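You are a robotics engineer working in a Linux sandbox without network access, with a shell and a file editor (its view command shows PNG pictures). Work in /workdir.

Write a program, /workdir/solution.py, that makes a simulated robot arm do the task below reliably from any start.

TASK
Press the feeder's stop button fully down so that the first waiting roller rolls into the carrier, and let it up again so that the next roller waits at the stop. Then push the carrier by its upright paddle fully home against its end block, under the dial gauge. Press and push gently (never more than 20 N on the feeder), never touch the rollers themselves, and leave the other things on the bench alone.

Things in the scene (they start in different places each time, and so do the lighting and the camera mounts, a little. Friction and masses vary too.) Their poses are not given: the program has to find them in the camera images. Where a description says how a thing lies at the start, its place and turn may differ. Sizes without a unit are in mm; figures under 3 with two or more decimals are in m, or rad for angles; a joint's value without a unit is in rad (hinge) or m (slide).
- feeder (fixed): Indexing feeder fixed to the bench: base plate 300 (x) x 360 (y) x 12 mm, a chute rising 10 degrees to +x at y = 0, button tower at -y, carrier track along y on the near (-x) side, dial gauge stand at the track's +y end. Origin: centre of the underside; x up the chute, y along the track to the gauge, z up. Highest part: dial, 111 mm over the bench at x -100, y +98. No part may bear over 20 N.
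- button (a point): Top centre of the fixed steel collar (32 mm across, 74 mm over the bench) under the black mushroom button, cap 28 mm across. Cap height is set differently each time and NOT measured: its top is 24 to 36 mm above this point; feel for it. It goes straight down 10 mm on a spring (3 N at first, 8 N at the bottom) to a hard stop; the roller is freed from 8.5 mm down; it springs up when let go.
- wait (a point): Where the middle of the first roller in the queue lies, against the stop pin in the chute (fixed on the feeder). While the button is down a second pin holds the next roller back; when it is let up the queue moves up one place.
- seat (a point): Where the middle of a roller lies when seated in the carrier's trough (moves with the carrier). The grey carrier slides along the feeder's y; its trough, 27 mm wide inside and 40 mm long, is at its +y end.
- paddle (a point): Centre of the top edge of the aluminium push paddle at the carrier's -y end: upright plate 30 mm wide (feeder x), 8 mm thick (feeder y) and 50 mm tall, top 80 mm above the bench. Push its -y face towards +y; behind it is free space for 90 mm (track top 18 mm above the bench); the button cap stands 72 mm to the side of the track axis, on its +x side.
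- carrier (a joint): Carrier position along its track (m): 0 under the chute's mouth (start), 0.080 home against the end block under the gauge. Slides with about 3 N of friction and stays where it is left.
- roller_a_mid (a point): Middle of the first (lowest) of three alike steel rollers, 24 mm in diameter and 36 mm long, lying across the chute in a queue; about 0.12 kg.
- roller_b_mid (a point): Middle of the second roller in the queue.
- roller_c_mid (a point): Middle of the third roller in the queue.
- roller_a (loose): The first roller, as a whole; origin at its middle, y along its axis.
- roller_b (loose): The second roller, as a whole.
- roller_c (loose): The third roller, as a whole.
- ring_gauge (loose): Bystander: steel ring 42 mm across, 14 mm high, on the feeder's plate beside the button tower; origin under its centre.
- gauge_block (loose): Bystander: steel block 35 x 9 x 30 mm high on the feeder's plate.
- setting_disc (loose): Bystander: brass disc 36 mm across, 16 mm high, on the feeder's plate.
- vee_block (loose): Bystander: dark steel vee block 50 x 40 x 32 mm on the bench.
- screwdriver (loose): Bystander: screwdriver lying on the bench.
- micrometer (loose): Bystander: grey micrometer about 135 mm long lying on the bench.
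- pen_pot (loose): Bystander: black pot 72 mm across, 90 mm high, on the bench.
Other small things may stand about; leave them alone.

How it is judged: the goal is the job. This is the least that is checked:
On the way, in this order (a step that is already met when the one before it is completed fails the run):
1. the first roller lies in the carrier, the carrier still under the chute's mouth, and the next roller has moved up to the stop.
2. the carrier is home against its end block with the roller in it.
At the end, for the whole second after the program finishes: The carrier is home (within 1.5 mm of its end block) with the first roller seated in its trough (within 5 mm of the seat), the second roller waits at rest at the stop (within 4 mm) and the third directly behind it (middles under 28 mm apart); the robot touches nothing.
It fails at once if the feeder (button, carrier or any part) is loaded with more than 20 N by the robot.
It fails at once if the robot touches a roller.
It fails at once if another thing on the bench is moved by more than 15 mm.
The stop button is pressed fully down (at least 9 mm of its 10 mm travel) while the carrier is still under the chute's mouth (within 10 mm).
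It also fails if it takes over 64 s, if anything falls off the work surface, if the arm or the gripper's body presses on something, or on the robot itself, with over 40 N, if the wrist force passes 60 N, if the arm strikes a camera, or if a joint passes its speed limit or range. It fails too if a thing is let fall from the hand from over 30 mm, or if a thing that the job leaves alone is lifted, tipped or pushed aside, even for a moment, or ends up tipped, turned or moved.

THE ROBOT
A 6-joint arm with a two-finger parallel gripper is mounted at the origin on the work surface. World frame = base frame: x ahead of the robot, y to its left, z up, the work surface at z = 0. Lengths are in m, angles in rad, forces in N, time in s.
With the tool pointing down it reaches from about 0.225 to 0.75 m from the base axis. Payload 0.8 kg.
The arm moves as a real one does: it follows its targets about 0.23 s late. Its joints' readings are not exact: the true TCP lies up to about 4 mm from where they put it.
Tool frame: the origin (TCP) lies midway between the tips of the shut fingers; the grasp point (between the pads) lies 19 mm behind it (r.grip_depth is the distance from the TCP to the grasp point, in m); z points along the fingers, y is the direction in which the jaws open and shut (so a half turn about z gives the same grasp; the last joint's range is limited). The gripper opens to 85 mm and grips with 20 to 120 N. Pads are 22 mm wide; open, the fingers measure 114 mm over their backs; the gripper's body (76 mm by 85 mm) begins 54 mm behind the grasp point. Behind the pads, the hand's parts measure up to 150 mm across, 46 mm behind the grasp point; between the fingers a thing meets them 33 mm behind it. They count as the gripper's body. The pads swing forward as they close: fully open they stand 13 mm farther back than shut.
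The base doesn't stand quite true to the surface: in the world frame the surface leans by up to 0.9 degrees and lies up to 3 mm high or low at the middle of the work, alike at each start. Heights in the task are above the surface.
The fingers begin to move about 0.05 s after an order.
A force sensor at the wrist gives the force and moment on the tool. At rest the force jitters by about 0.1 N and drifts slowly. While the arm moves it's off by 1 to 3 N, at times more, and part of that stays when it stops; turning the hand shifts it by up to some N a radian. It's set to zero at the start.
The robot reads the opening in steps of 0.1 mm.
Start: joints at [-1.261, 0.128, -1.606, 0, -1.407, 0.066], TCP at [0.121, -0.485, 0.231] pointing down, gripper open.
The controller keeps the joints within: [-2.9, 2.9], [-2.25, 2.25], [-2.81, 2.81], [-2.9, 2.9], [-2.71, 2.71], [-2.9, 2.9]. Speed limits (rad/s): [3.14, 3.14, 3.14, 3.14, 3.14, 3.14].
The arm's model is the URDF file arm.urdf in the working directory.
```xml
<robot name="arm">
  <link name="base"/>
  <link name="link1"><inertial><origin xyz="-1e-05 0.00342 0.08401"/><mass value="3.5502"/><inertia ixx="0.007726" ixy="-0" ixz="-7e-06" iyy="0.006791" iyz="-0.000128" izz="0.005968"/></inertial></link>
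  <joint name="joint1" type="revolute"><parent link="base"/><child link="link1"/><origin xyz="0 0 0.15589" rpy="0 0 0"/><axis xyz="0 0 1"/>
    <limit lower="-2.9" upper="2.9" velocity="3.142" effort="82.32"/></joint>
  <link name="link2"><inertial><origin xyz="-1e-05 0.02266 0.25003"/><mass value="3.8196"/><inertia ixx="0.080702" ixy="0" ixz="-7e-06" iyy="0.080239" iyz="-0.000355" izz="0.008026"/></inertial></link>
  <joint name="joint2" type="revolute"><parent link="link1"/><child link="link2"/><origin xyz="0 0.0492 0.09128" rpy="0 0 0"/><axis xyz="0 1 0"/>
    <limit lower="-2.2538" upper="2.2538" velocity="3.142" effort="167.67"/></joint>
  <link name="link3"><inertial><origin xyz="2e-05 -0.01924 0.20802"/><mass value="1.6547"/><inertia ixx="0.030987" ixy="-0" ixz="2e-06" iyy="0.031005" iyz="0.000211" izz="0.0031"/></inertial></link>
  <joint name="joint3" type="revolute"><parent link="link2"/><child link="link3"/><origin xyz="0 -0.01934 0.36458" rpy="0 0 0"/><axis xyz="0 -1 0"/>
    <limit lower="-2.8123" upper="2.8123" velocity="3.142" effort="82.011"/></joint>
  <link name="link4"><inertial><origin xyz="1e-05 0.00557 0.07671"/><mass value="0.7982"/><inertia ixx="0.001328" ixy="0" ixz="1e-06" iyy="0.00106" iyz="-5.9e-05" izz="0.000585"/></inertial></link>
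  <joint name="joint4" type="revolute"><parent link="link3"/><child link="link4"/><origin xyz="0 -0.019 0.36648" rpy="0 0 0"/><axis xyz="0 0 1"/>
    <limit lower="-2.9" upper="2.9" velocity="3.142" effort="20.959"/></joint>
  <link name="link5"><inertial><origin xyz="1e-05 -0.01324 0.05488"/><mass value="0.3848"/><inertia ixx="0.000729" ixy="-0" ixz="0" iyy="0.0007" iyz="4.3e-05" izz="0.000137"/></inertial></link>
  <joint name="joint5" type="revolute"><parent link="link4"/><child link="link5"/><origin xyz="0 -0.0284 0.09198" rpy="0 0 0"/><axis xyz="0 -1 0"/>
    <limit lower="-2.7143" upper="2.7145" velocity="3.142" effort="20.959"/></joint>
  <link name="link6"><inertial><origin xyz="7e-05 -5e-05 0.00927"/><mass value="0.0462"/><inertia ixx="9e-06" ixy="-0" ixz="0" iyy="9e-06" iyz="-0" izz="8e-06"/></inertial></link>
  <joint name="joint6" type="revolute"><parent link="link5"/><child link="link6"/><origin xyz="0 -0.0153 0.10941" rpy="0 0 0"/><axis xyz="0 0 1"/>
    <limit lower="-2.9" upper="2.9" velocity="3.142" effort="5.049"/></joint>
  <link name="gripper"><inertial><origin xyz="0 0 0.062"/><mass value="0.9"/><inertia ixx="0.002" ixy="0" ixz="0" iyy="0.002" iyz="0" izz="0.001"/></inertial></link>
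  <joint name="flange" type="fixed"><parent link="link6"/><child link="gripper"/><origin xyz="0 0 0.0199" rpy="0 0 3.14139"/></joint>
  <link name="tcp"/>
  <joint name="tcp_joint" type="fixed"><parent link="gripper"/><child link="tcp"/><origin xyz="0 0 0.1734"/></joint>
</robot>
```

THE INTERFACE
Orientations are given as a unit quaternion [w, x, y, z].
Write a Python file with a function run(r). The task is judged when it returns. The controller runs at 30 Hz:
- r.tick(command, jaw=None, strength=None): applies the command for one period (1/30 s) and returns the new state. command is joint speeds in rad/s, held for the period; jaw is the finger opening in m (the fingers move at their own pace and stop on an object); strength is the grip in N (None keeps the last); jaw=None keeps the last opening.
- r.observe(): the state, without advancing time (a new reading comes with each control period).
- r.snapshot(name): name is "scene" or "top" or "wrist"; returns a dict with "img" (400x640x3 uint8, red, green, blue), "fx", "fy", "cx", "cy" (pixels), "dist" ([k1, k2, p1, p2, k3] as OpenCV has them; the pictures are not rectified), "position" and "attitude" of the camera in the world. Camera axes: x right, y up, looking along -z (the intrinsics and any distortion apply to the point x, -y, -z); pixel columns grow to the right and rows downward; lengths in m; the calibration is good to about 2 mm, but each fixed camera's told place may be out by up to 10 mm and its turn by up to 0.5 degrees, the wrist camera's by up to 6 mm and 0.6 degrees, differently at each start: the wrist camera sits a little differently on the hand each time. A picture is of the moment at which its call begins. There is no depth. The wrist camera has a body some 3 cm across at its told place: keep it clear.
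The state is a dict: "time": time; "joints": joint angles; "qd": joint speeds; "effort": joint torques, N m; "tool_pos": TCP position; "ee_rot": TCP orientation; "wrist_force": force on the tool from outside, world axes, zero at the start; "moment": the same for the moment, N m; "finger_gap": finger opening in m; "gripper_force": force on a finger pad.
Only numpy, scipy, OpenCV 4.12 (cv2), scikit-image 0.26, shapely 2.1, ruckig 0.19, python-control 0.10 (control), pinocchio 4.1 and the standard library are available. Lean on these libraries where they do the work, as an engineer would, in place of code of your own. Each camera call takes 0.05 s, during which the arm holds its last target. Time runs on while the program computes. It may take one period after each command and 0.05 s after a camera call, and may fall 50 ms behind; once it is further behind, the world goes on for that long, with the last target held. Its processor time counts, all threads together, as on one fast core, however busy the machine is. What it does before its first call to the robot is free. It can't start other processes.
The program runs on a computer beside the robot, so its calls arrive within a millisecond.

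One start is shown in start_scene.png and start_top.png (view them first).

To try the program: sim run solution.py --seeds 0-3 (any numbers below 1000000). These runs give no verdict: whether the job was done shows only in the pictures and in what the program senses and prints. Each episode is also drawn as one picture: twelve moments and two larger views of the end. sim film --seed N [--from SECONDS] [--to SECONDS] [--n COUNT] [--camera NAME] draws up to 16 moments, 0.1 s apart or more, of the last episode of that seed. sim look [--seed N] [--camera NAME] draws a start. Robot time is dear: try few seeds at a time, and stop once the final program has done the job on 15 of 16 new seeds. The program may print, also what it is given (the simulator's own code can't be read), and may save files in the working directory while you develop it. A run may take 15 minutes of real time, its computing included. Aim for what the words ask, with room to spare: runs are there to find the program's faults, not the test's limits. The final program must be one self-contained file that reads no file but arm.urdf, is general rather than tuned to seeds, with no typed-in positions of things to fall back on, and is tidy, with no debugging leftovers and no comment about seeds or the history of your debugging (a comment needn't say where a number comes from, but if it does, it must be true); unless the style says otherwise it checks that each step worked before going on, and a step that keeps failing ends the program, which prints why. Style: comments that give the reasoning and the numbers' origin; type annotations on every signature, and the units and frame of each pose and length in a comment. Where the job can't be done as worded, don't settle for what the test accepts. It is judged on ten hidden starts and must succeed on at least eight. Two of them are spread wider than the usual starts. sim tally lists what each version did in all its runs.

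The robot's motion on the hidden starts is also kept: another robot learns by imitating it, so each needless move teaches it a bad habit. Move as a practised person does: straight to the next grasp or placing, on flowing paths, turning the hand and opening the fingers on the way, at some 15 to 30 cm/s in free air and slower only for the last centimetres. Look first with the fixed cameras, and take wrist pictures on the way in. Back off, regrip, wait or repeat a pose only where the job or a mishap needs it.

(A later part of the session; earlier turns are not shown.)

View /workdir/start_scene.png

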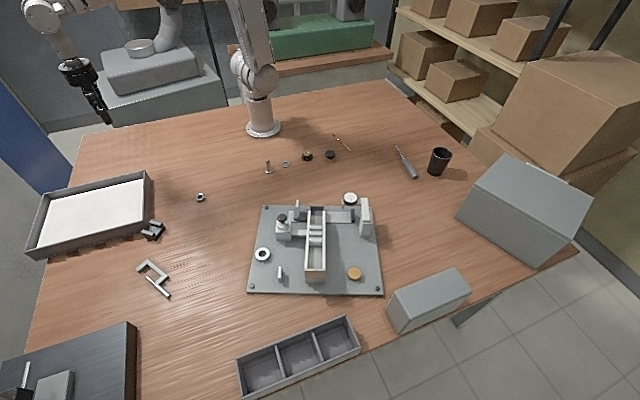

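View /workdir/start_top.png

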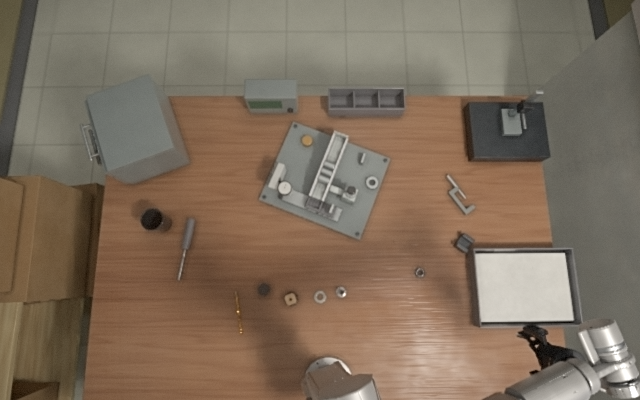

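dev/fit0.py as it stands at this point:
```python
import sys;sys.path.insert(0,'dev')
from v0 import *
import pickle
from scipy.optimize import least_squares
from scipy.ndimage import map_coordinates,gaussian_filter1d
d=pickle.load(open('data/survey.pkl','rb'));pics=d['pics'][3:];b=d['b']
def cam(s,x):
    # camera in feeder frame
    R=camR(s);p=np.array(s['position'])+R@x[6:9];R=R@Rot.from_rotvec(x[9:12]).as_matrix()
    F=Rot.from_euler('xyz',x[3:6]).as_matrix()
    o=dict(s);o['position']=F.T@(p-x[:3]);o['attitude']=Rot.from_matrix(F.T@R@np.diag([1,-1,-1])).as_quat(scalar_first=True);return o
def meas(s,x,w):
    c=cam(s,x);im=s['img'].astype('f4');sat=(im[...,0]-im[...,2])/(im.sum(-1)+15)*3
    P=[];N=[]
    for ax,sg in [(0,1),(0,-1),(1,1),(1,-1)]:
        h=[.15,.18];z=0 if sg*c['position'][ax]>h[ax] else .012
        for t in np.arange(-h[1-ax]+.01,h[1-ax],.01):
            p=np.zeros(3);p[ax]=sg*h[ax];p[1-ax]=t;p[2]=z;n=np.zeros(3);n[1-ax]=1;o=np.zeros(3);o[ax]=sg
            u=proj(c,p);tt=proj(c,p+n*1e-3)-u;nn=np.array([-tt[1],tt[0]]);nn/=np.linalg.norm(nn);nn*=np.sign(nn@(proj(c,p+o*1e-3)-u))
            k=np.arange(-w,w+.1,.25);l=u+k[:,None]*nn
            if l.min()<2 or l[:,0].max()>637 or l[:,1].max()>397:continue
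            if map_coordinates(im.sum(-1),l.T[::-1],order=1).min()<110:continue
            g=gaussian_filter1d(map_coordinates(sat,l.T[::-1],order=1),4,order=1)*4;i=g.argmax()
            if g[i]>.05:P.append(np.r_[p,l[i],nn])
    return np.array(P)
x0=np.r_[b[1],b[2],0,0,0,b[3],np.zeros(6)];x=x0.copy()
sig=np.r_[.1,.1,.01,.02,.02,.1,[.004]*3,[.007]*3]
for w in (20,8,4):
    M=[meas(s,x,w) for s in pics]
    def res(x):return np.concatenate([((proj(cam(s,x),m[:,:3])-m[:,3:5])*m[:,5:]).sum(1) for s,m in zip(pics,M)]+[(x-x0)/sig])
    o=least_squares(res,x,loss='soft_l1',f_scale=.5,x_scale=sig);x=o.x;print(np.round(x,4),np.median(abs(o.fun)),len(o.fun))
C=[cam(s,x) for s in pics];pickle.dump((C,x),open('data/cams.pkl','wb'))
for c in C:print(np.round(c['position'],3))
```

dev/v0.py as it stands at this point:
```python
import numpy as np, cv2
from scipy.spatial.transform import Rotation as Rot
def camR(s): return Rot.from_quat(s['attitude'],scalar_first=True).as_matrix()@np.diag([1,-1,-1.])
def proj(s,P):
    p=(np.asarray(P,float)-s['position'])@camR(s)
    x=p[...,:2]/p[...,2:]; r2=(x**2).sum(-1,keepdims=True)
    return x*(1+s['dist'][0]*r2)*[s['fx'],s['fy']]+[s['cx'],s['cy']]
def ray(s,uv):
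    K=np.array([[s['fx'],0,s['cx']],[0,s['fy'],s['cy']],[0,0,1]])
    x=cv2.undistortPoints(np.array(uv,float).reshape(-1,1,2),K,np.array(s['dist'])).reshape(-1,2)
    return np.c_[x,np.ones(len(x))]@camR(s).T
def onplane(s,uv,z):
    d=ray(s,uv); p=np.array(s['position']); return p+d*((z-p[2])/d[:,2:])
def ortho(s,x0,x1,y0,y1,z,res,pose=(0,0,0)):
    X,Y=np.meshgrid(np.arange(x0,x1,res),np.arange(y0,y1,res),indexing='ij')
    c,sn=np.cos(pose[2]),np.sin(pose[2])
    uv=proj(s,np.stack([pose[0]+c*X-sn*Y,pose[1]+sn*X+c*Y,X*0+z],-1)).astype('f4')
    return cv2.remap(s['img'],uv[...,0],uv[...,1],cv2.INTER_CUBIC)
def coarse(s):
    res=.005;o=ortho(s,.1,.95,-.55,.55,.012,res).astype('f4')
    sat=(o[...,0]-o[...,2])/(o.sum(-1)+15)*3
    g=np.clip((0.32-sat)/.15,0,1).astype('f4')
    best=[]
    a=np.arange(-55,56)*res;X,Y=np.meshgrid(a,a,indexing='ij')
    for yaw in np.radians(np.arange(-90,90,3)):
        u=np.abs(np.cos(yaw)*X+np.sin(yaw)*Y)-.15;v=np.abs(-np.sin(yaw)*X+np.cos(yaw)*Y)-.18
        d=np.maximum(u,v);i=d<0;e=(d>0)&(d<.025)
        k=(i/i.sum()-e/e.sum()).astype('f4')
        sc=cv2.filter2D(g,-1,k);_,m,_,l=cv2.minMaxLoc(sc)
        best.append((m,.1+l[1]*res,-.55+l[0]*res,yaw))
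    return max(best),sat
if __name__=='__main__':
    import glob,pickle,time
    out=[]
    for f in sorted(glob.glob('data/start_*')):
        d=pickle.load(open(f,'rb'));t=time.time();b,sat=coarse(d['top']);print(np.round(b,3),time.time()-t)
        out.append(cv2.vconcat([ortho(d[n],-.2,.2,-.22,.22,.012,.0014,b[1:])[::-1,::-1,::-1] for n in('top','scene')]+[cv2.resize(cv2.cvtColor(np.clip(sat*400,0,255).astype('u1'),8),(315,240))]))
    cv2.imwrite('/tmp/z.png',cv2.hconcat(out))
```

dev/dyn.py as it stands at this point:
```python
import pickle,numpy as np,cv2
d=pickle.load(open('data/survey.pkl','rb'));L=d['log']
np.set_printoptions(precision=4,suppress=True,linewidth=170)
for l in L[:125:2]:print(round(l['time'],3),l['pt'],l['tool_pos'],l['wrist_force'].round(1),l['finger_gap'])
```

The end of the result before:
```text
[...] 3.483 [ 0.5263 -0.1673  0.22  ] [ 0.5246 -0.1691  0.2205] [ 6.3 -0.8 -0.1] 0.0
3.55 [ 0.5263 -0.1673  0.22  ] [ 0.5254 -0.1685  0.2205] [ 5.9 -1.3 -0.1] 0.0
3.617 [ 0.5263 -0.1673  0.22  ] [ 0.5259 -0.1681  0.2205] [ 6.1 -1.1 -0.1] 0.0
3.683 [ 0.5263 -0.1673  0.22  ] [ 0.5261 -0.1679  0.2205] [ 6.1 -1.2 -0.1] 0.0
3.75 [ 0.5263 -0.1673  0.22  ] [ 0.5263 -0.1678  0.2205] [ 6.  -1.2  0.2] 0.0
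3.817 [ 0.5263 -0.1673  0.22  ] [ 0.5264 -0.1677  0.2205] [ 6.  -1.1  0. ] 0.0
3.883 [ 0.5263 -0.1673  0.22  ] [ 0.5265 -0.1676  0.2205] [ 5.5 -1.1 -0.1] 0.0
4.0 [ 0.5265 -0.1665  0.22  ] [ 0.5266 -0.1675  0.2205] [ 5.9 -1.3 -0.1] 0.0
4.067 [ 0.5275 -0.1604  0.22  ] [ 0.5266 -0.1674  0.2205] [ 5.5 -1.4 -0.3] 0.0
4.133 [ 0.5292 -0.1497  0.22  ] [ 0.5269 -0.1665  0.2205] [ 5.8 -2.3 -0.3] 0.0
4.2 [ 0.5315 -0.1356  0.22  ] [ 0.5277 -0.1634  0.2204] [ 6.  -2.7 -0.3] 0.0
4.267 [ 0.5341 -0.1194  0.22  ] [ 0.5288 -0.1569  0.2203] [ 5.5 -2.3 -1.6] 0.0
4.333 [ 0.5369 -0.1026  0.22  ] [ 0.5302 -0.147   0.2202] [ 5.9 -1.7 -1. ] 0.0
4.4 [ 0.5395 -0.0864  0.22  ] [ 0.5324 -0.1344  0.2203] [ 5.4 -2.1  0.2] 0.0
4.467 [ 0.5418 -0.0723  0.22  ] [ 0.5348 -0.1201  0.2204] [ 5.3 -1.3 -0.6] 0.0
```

```bash
cd /workdir; cat > dev/meas.py <<'E'
import sys;sys.path.insert(0,'dev')
from v0 import *
import pickle
C,x=pickle.load(open('data/cams.pkl','rb'))
def grid(c,x0,x1,y0,y1,z,res):
    o=np.ascontiguousarray(ortho(c,x0,x1,y0,y1,z,res)[::-1,::-1,::-1])
    for v in np.arange(np.ceil(x0*50)/50,x1,.02):
        r=int((x1-v)/res);cv2.line(o,(0,r),(12,r),(0,0,255));cv2.putText(o,'%d'%round(v*1e3),(14,r+4),0,.4,(0,0,255))
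        for u in np.arange(np.ceil(y0*50)/50,y1,.02): cv2.circle(o,(int((y1-u)/res),r),1,(0,0,255),-1)
    for v in np.arange(np.ceil(y0*50)/50,y1,.02):
        r=int((y1-v)/res);cv2.putText(o,'%d'%round(v*1e3),(r-10,12),0,.4,(0,0,255))
    return o
if __name__=='__main__':
    im=[]
    for i in (3,4,7,8):
        im.append(cv2.resize(C[i]['img'][...,::-1],None,fx=3,fy=3,interpolation=cv2.INTER_CUBIC))
    cv2.imwrite('/tmp/a.png',im[0][:700,:1300]);cv2.imwrite('/tmp/b.png',im[1][:700,300:1800])
    cv2.imwrite('/tmp/z.png',cv2.vconcat([cv2.hconcat([grid(C[i],-.14,.04,-.14,.14,z,.0004) for z in (.04,.074,.08)]) for i in (3,4,7)]))
E
python dev/meas.py
cat > dev/dyn.py <<'E'
import pickle,numpy as np
from scipy.optimize import least_squares
d=pickle.load(open('data/survey.pkl','rb'));L=d['log']
t=np.array([l['time'] for l in L]);qt=np.array([l['qt'] for l in L]);q=np.array([l['joints'] for l in L])
tt=np.arange(t[0],t[-1],.002)
from scipy.signal import lfilter
for j in range(6):
  def res(p):
    u=np.interp(tt-p[0],t,qt[:,j])-qt[0,j]
    for T in p[1:3]:a=np.exp(-.002/abs(T));u=lfilter([1-a],[1,-a],u)
    return np.interp(t,tt,u)+qt[0,j]-q[:,j]+p[3]
  o=least_squares(res,[.1,.1,.03,0],diff_step=1e-3);print(j,o.x.round(4),o.fun.std())
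np.set_printoptions(precision=4,suppress=True,linewidth=170)
for p in d['pics'][3:]:
  l=[l for l in L if l['time']<=p['state']['time']+1e-6][-1];print((l['tool_pos']-l['pt'])*1e3,l['wrist_force'],l['moment'])
E
python dev/dyn.py
```

View /tmp/z.png

View /tmp/b.png

```text
0 [0.0959 0.1193 0.0023 0.0003] 0.0008991211893154452
1 [ 9.970e-02  1.216e-01  1.000e-04 -1.000e-04] 0.0007682190466950845
2 [9.450e-02 1.256e-01 1.000e-04 8.000e-04] 0.0008061258776865468
3 [-0.0162  0.0147  0.0187 -0.0001] 0.0001276159902513641
4 [ 5.510e-02  1.299e-01  3.540e-02 -1.000e-04] 0.0005778112325324574
5 [ 0.0347  0.1161  0.0678 -0.    ] 0.0001789100804654539
[ 0.1651 -0.3406  0.4929] [ 5.6878 -1.1229  0.0352] [-0.0485 -0.1622  0.0522]
[ 0.0242 -0.8138  0.5022] [ 5.9955 -1.5037 -0.3938] [-0.0447 -0.1945  0.0415]
[ 0.6254 -0.1289  1.0916] [ 5.4838 -1.6639  0.2047] [-0.0465 -0.1956  0.0671]
[0.8614 0.1388 0.2747] [ 6.2989 -1.2351  0.1675] [-0.0265 -0.1832  0.0638]
[ 0.4062 -0.5479  0.2545] [ 5.8866 -1.7354 -0.1471] [-0.0469 -0.1885  0.0655]
[ 0.1675 -0.3426  0.469 ] [ 5.6876 -1.0822 -0.0025] [-0.0459 -0.1702  0.0733]
[0.1827 0.6591 0.6387] [ 5.8237 -1.1675 -0.0411] [-0.0363 -0.1745  0.0542]
[ 0.486  -0.0674  0.3849] [ 0.7238 -0.5982 -0.1374] [-0.0242 -0.0249 -0.0049]
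[ 0.4113 -0.0131  0.4201] [8.0648 3.2039 0.4184] [ 0.0891 -0.2517  0.1071]
```

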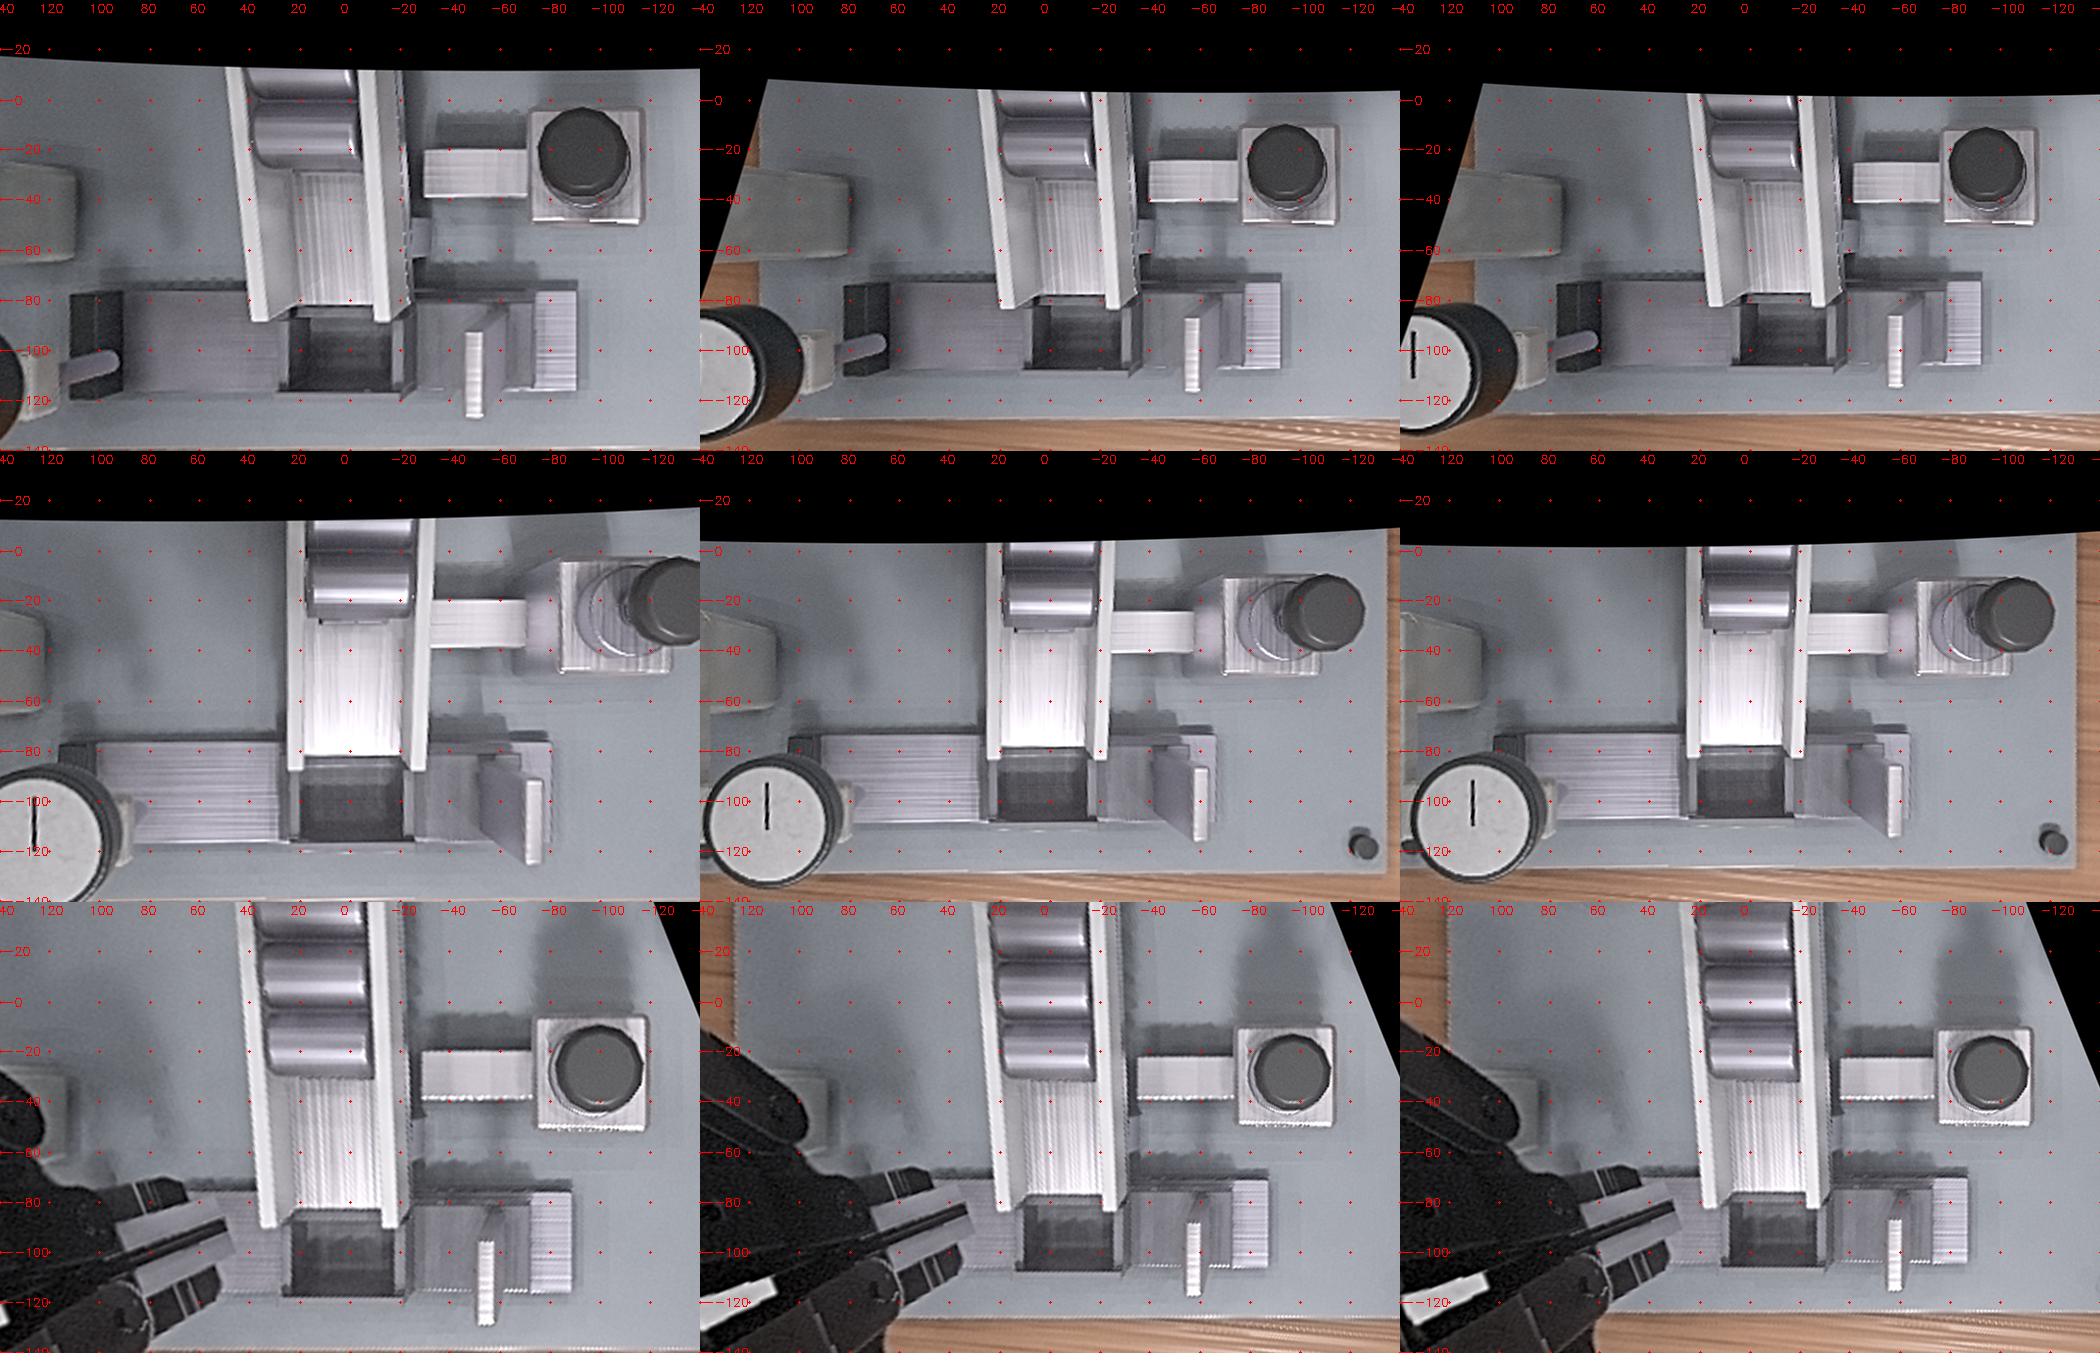

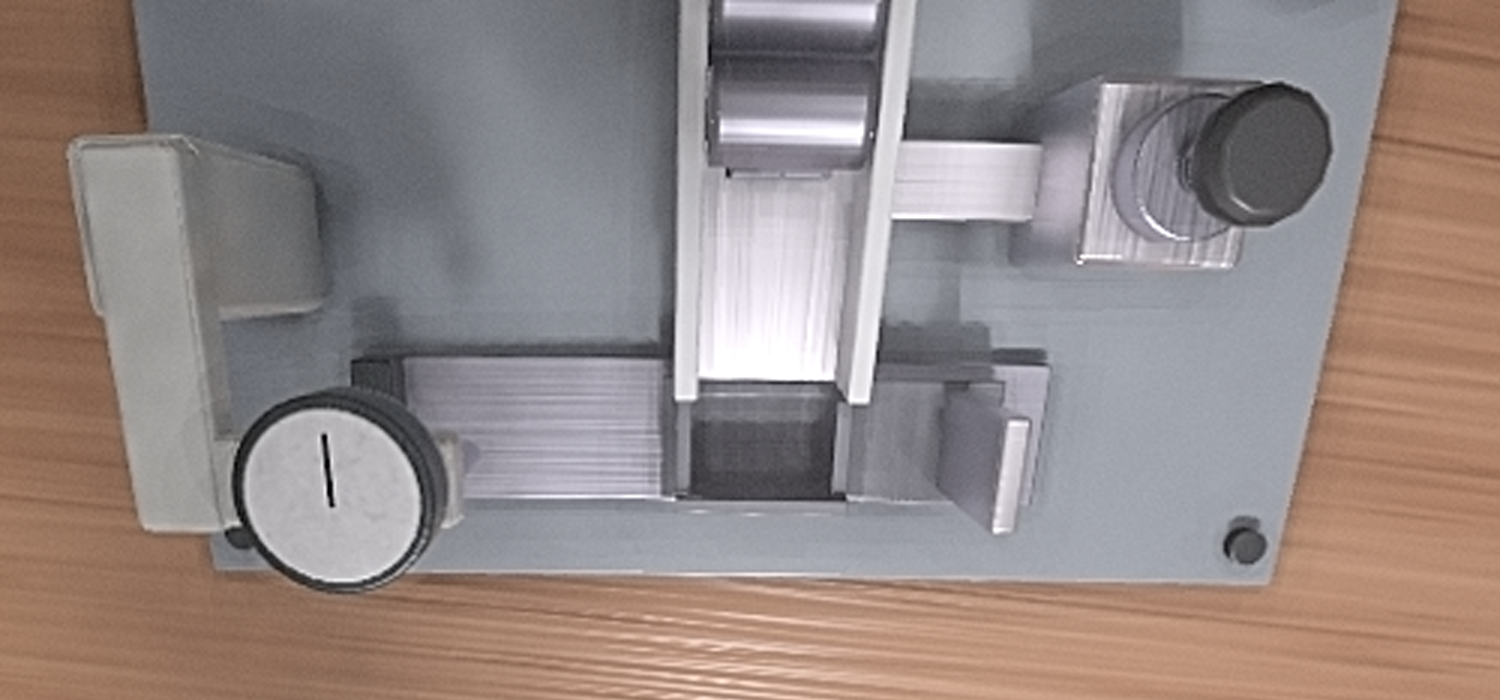

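```bash
cd /workdir; cat > dev/m2.py <<'E'
import sys;sys.path.insert(0,'dev')
from meas import *
import glob
# plane sweep: height at which two views agree on a patch
def sweep(name,box,views,zs):
    sc=[]
    for z in zs:
        o=[cv2.GaussianBlur(cv2.cvtColor(ortho(C[i],*box,z,.0005),cv2.COLOR_RGB2GRAY).astype('f4'),(0,0),1).ravel() for i in views]
        sc.append(np.corrcoef(o).mean())
    z=zs[np.argmax(sc)];print(name,z,max(sc));return z
V=(1,2,3,4,7,8)
z1=sweep('cap',(-.045,-.011,-.111,-.077),V,np.arange(.09,.115,.0005))
z2=sweep('wall end',(-.09,-.07,-.03,-.016),(1,2,3,4,7,8),np.arange(.04,.08,.0005))
z3=sweep('paddle',(-.119,-.083,-.064,-.052),(1,3,4,7,8),np.arange(.07,.09,.0005))
z4=sweep('rollers',(-.035,.0,-.012,.012),(1,2,3,4,7,8),np.arange(.04,.08,.0005))
cv2.imwrite('/tmp/z.png',cv2.vconcat([cv2.hconcat([grid(C[i],*b,z,.00022) for i in (1,3,4,7,8)]) for b,z in (((-.06,.0,-.13,-.05),z1),((-.125,-.065,-.04,.04),z2),((-.13,-.07,-.1,-.02),.08),((-.045,.05,-.04,.04),.064))]))
im=[pickle.load(open(f,'rb'))['wrist']['img'][230:400,120:520,::-1] for f in sorted(glob.glob('data/start_*'))]
a=cv2.vconcat([cv2.hconcat(im[:2]),cv2.hconcat(im[2:4]),cv2.hconcat(im[4:])])
a=cv2.resize(a,None,fx=2,fy=2)
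b=cv2.resize((255*(C[3]['img'][220:320,237:397,::-1]/255.)**.6).astype('u1'),None,fx=10,fy=10,interpolation=cv2.INTER_CUBIC)
cv2.imwrite('/tmp/a.png',cv2.vconcat([a,b]))
for k in(0,):
  d=pickle.load(open('data/survey.pkl','rb'));s=d['pics'][6];st=s['state'];R=Rot.from_quat(st['ee_rot'],scalar_first=True).as_matrix()
  print(R.T@(s['position']-st['tool_pos']),R.T@camR(s))
  c=dict(s);c['position']=s['position']+camR(s)@x[6:9];c['attitude']=Rot.from_matrix(camR(s)@Rot.from_rotvec(x[9:12]).as_matrix()@np.diag([1,-1,-1])).as_quat(scalar_first=True)
  for p in [(.011,0,0),(.011,.0065,0),(.011,.0145,-.01),(.011,.0145,-.02),(0,0,0)]:print(p,proj(s,st['tool_pos']+R@p),proj(c,st['tool_pos']+R@p))
E
python dev/m2.py
```

View /tmp/z.png

View /tmp/a.png

```text
cap 0.097 0.7400764923580497
wall end 0.06500000000000003 0.8667273750529968
paddle 0.07850000000000001 0.878289359134125
rollers 0.07400000000000004 0.8724444628165794
[ 0.08333849  0.00136498 -0.14253917] [[ 2.17906186e-04 -9.45656166e-01 -3.25168217e-01]
 [ 9.99999919e-01  9.56907556e-05  3.91845232e-04]
 [-3.39435267e-04 -3.25168275e-01  9.45656109e-01]]
(0.011, 0, 0) [317.00976593 239.29955669] [315.47165511 239.41144823]
(0.011, 0.0065, 0) [329.30134443 239.29824468] [327.73149028 239.35492103]
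(0.011, 0.0145, -0.01) [345.98606647 248.45008155] [344.25849448 248.34935362]
(0.011, 0.0145, -0.02) [347.75727293 258.83814057] [345.88950914 258.63472529]
(0, 0, 0) [317.06758197 257.55740858] [315.67733461 257.65730214]
```

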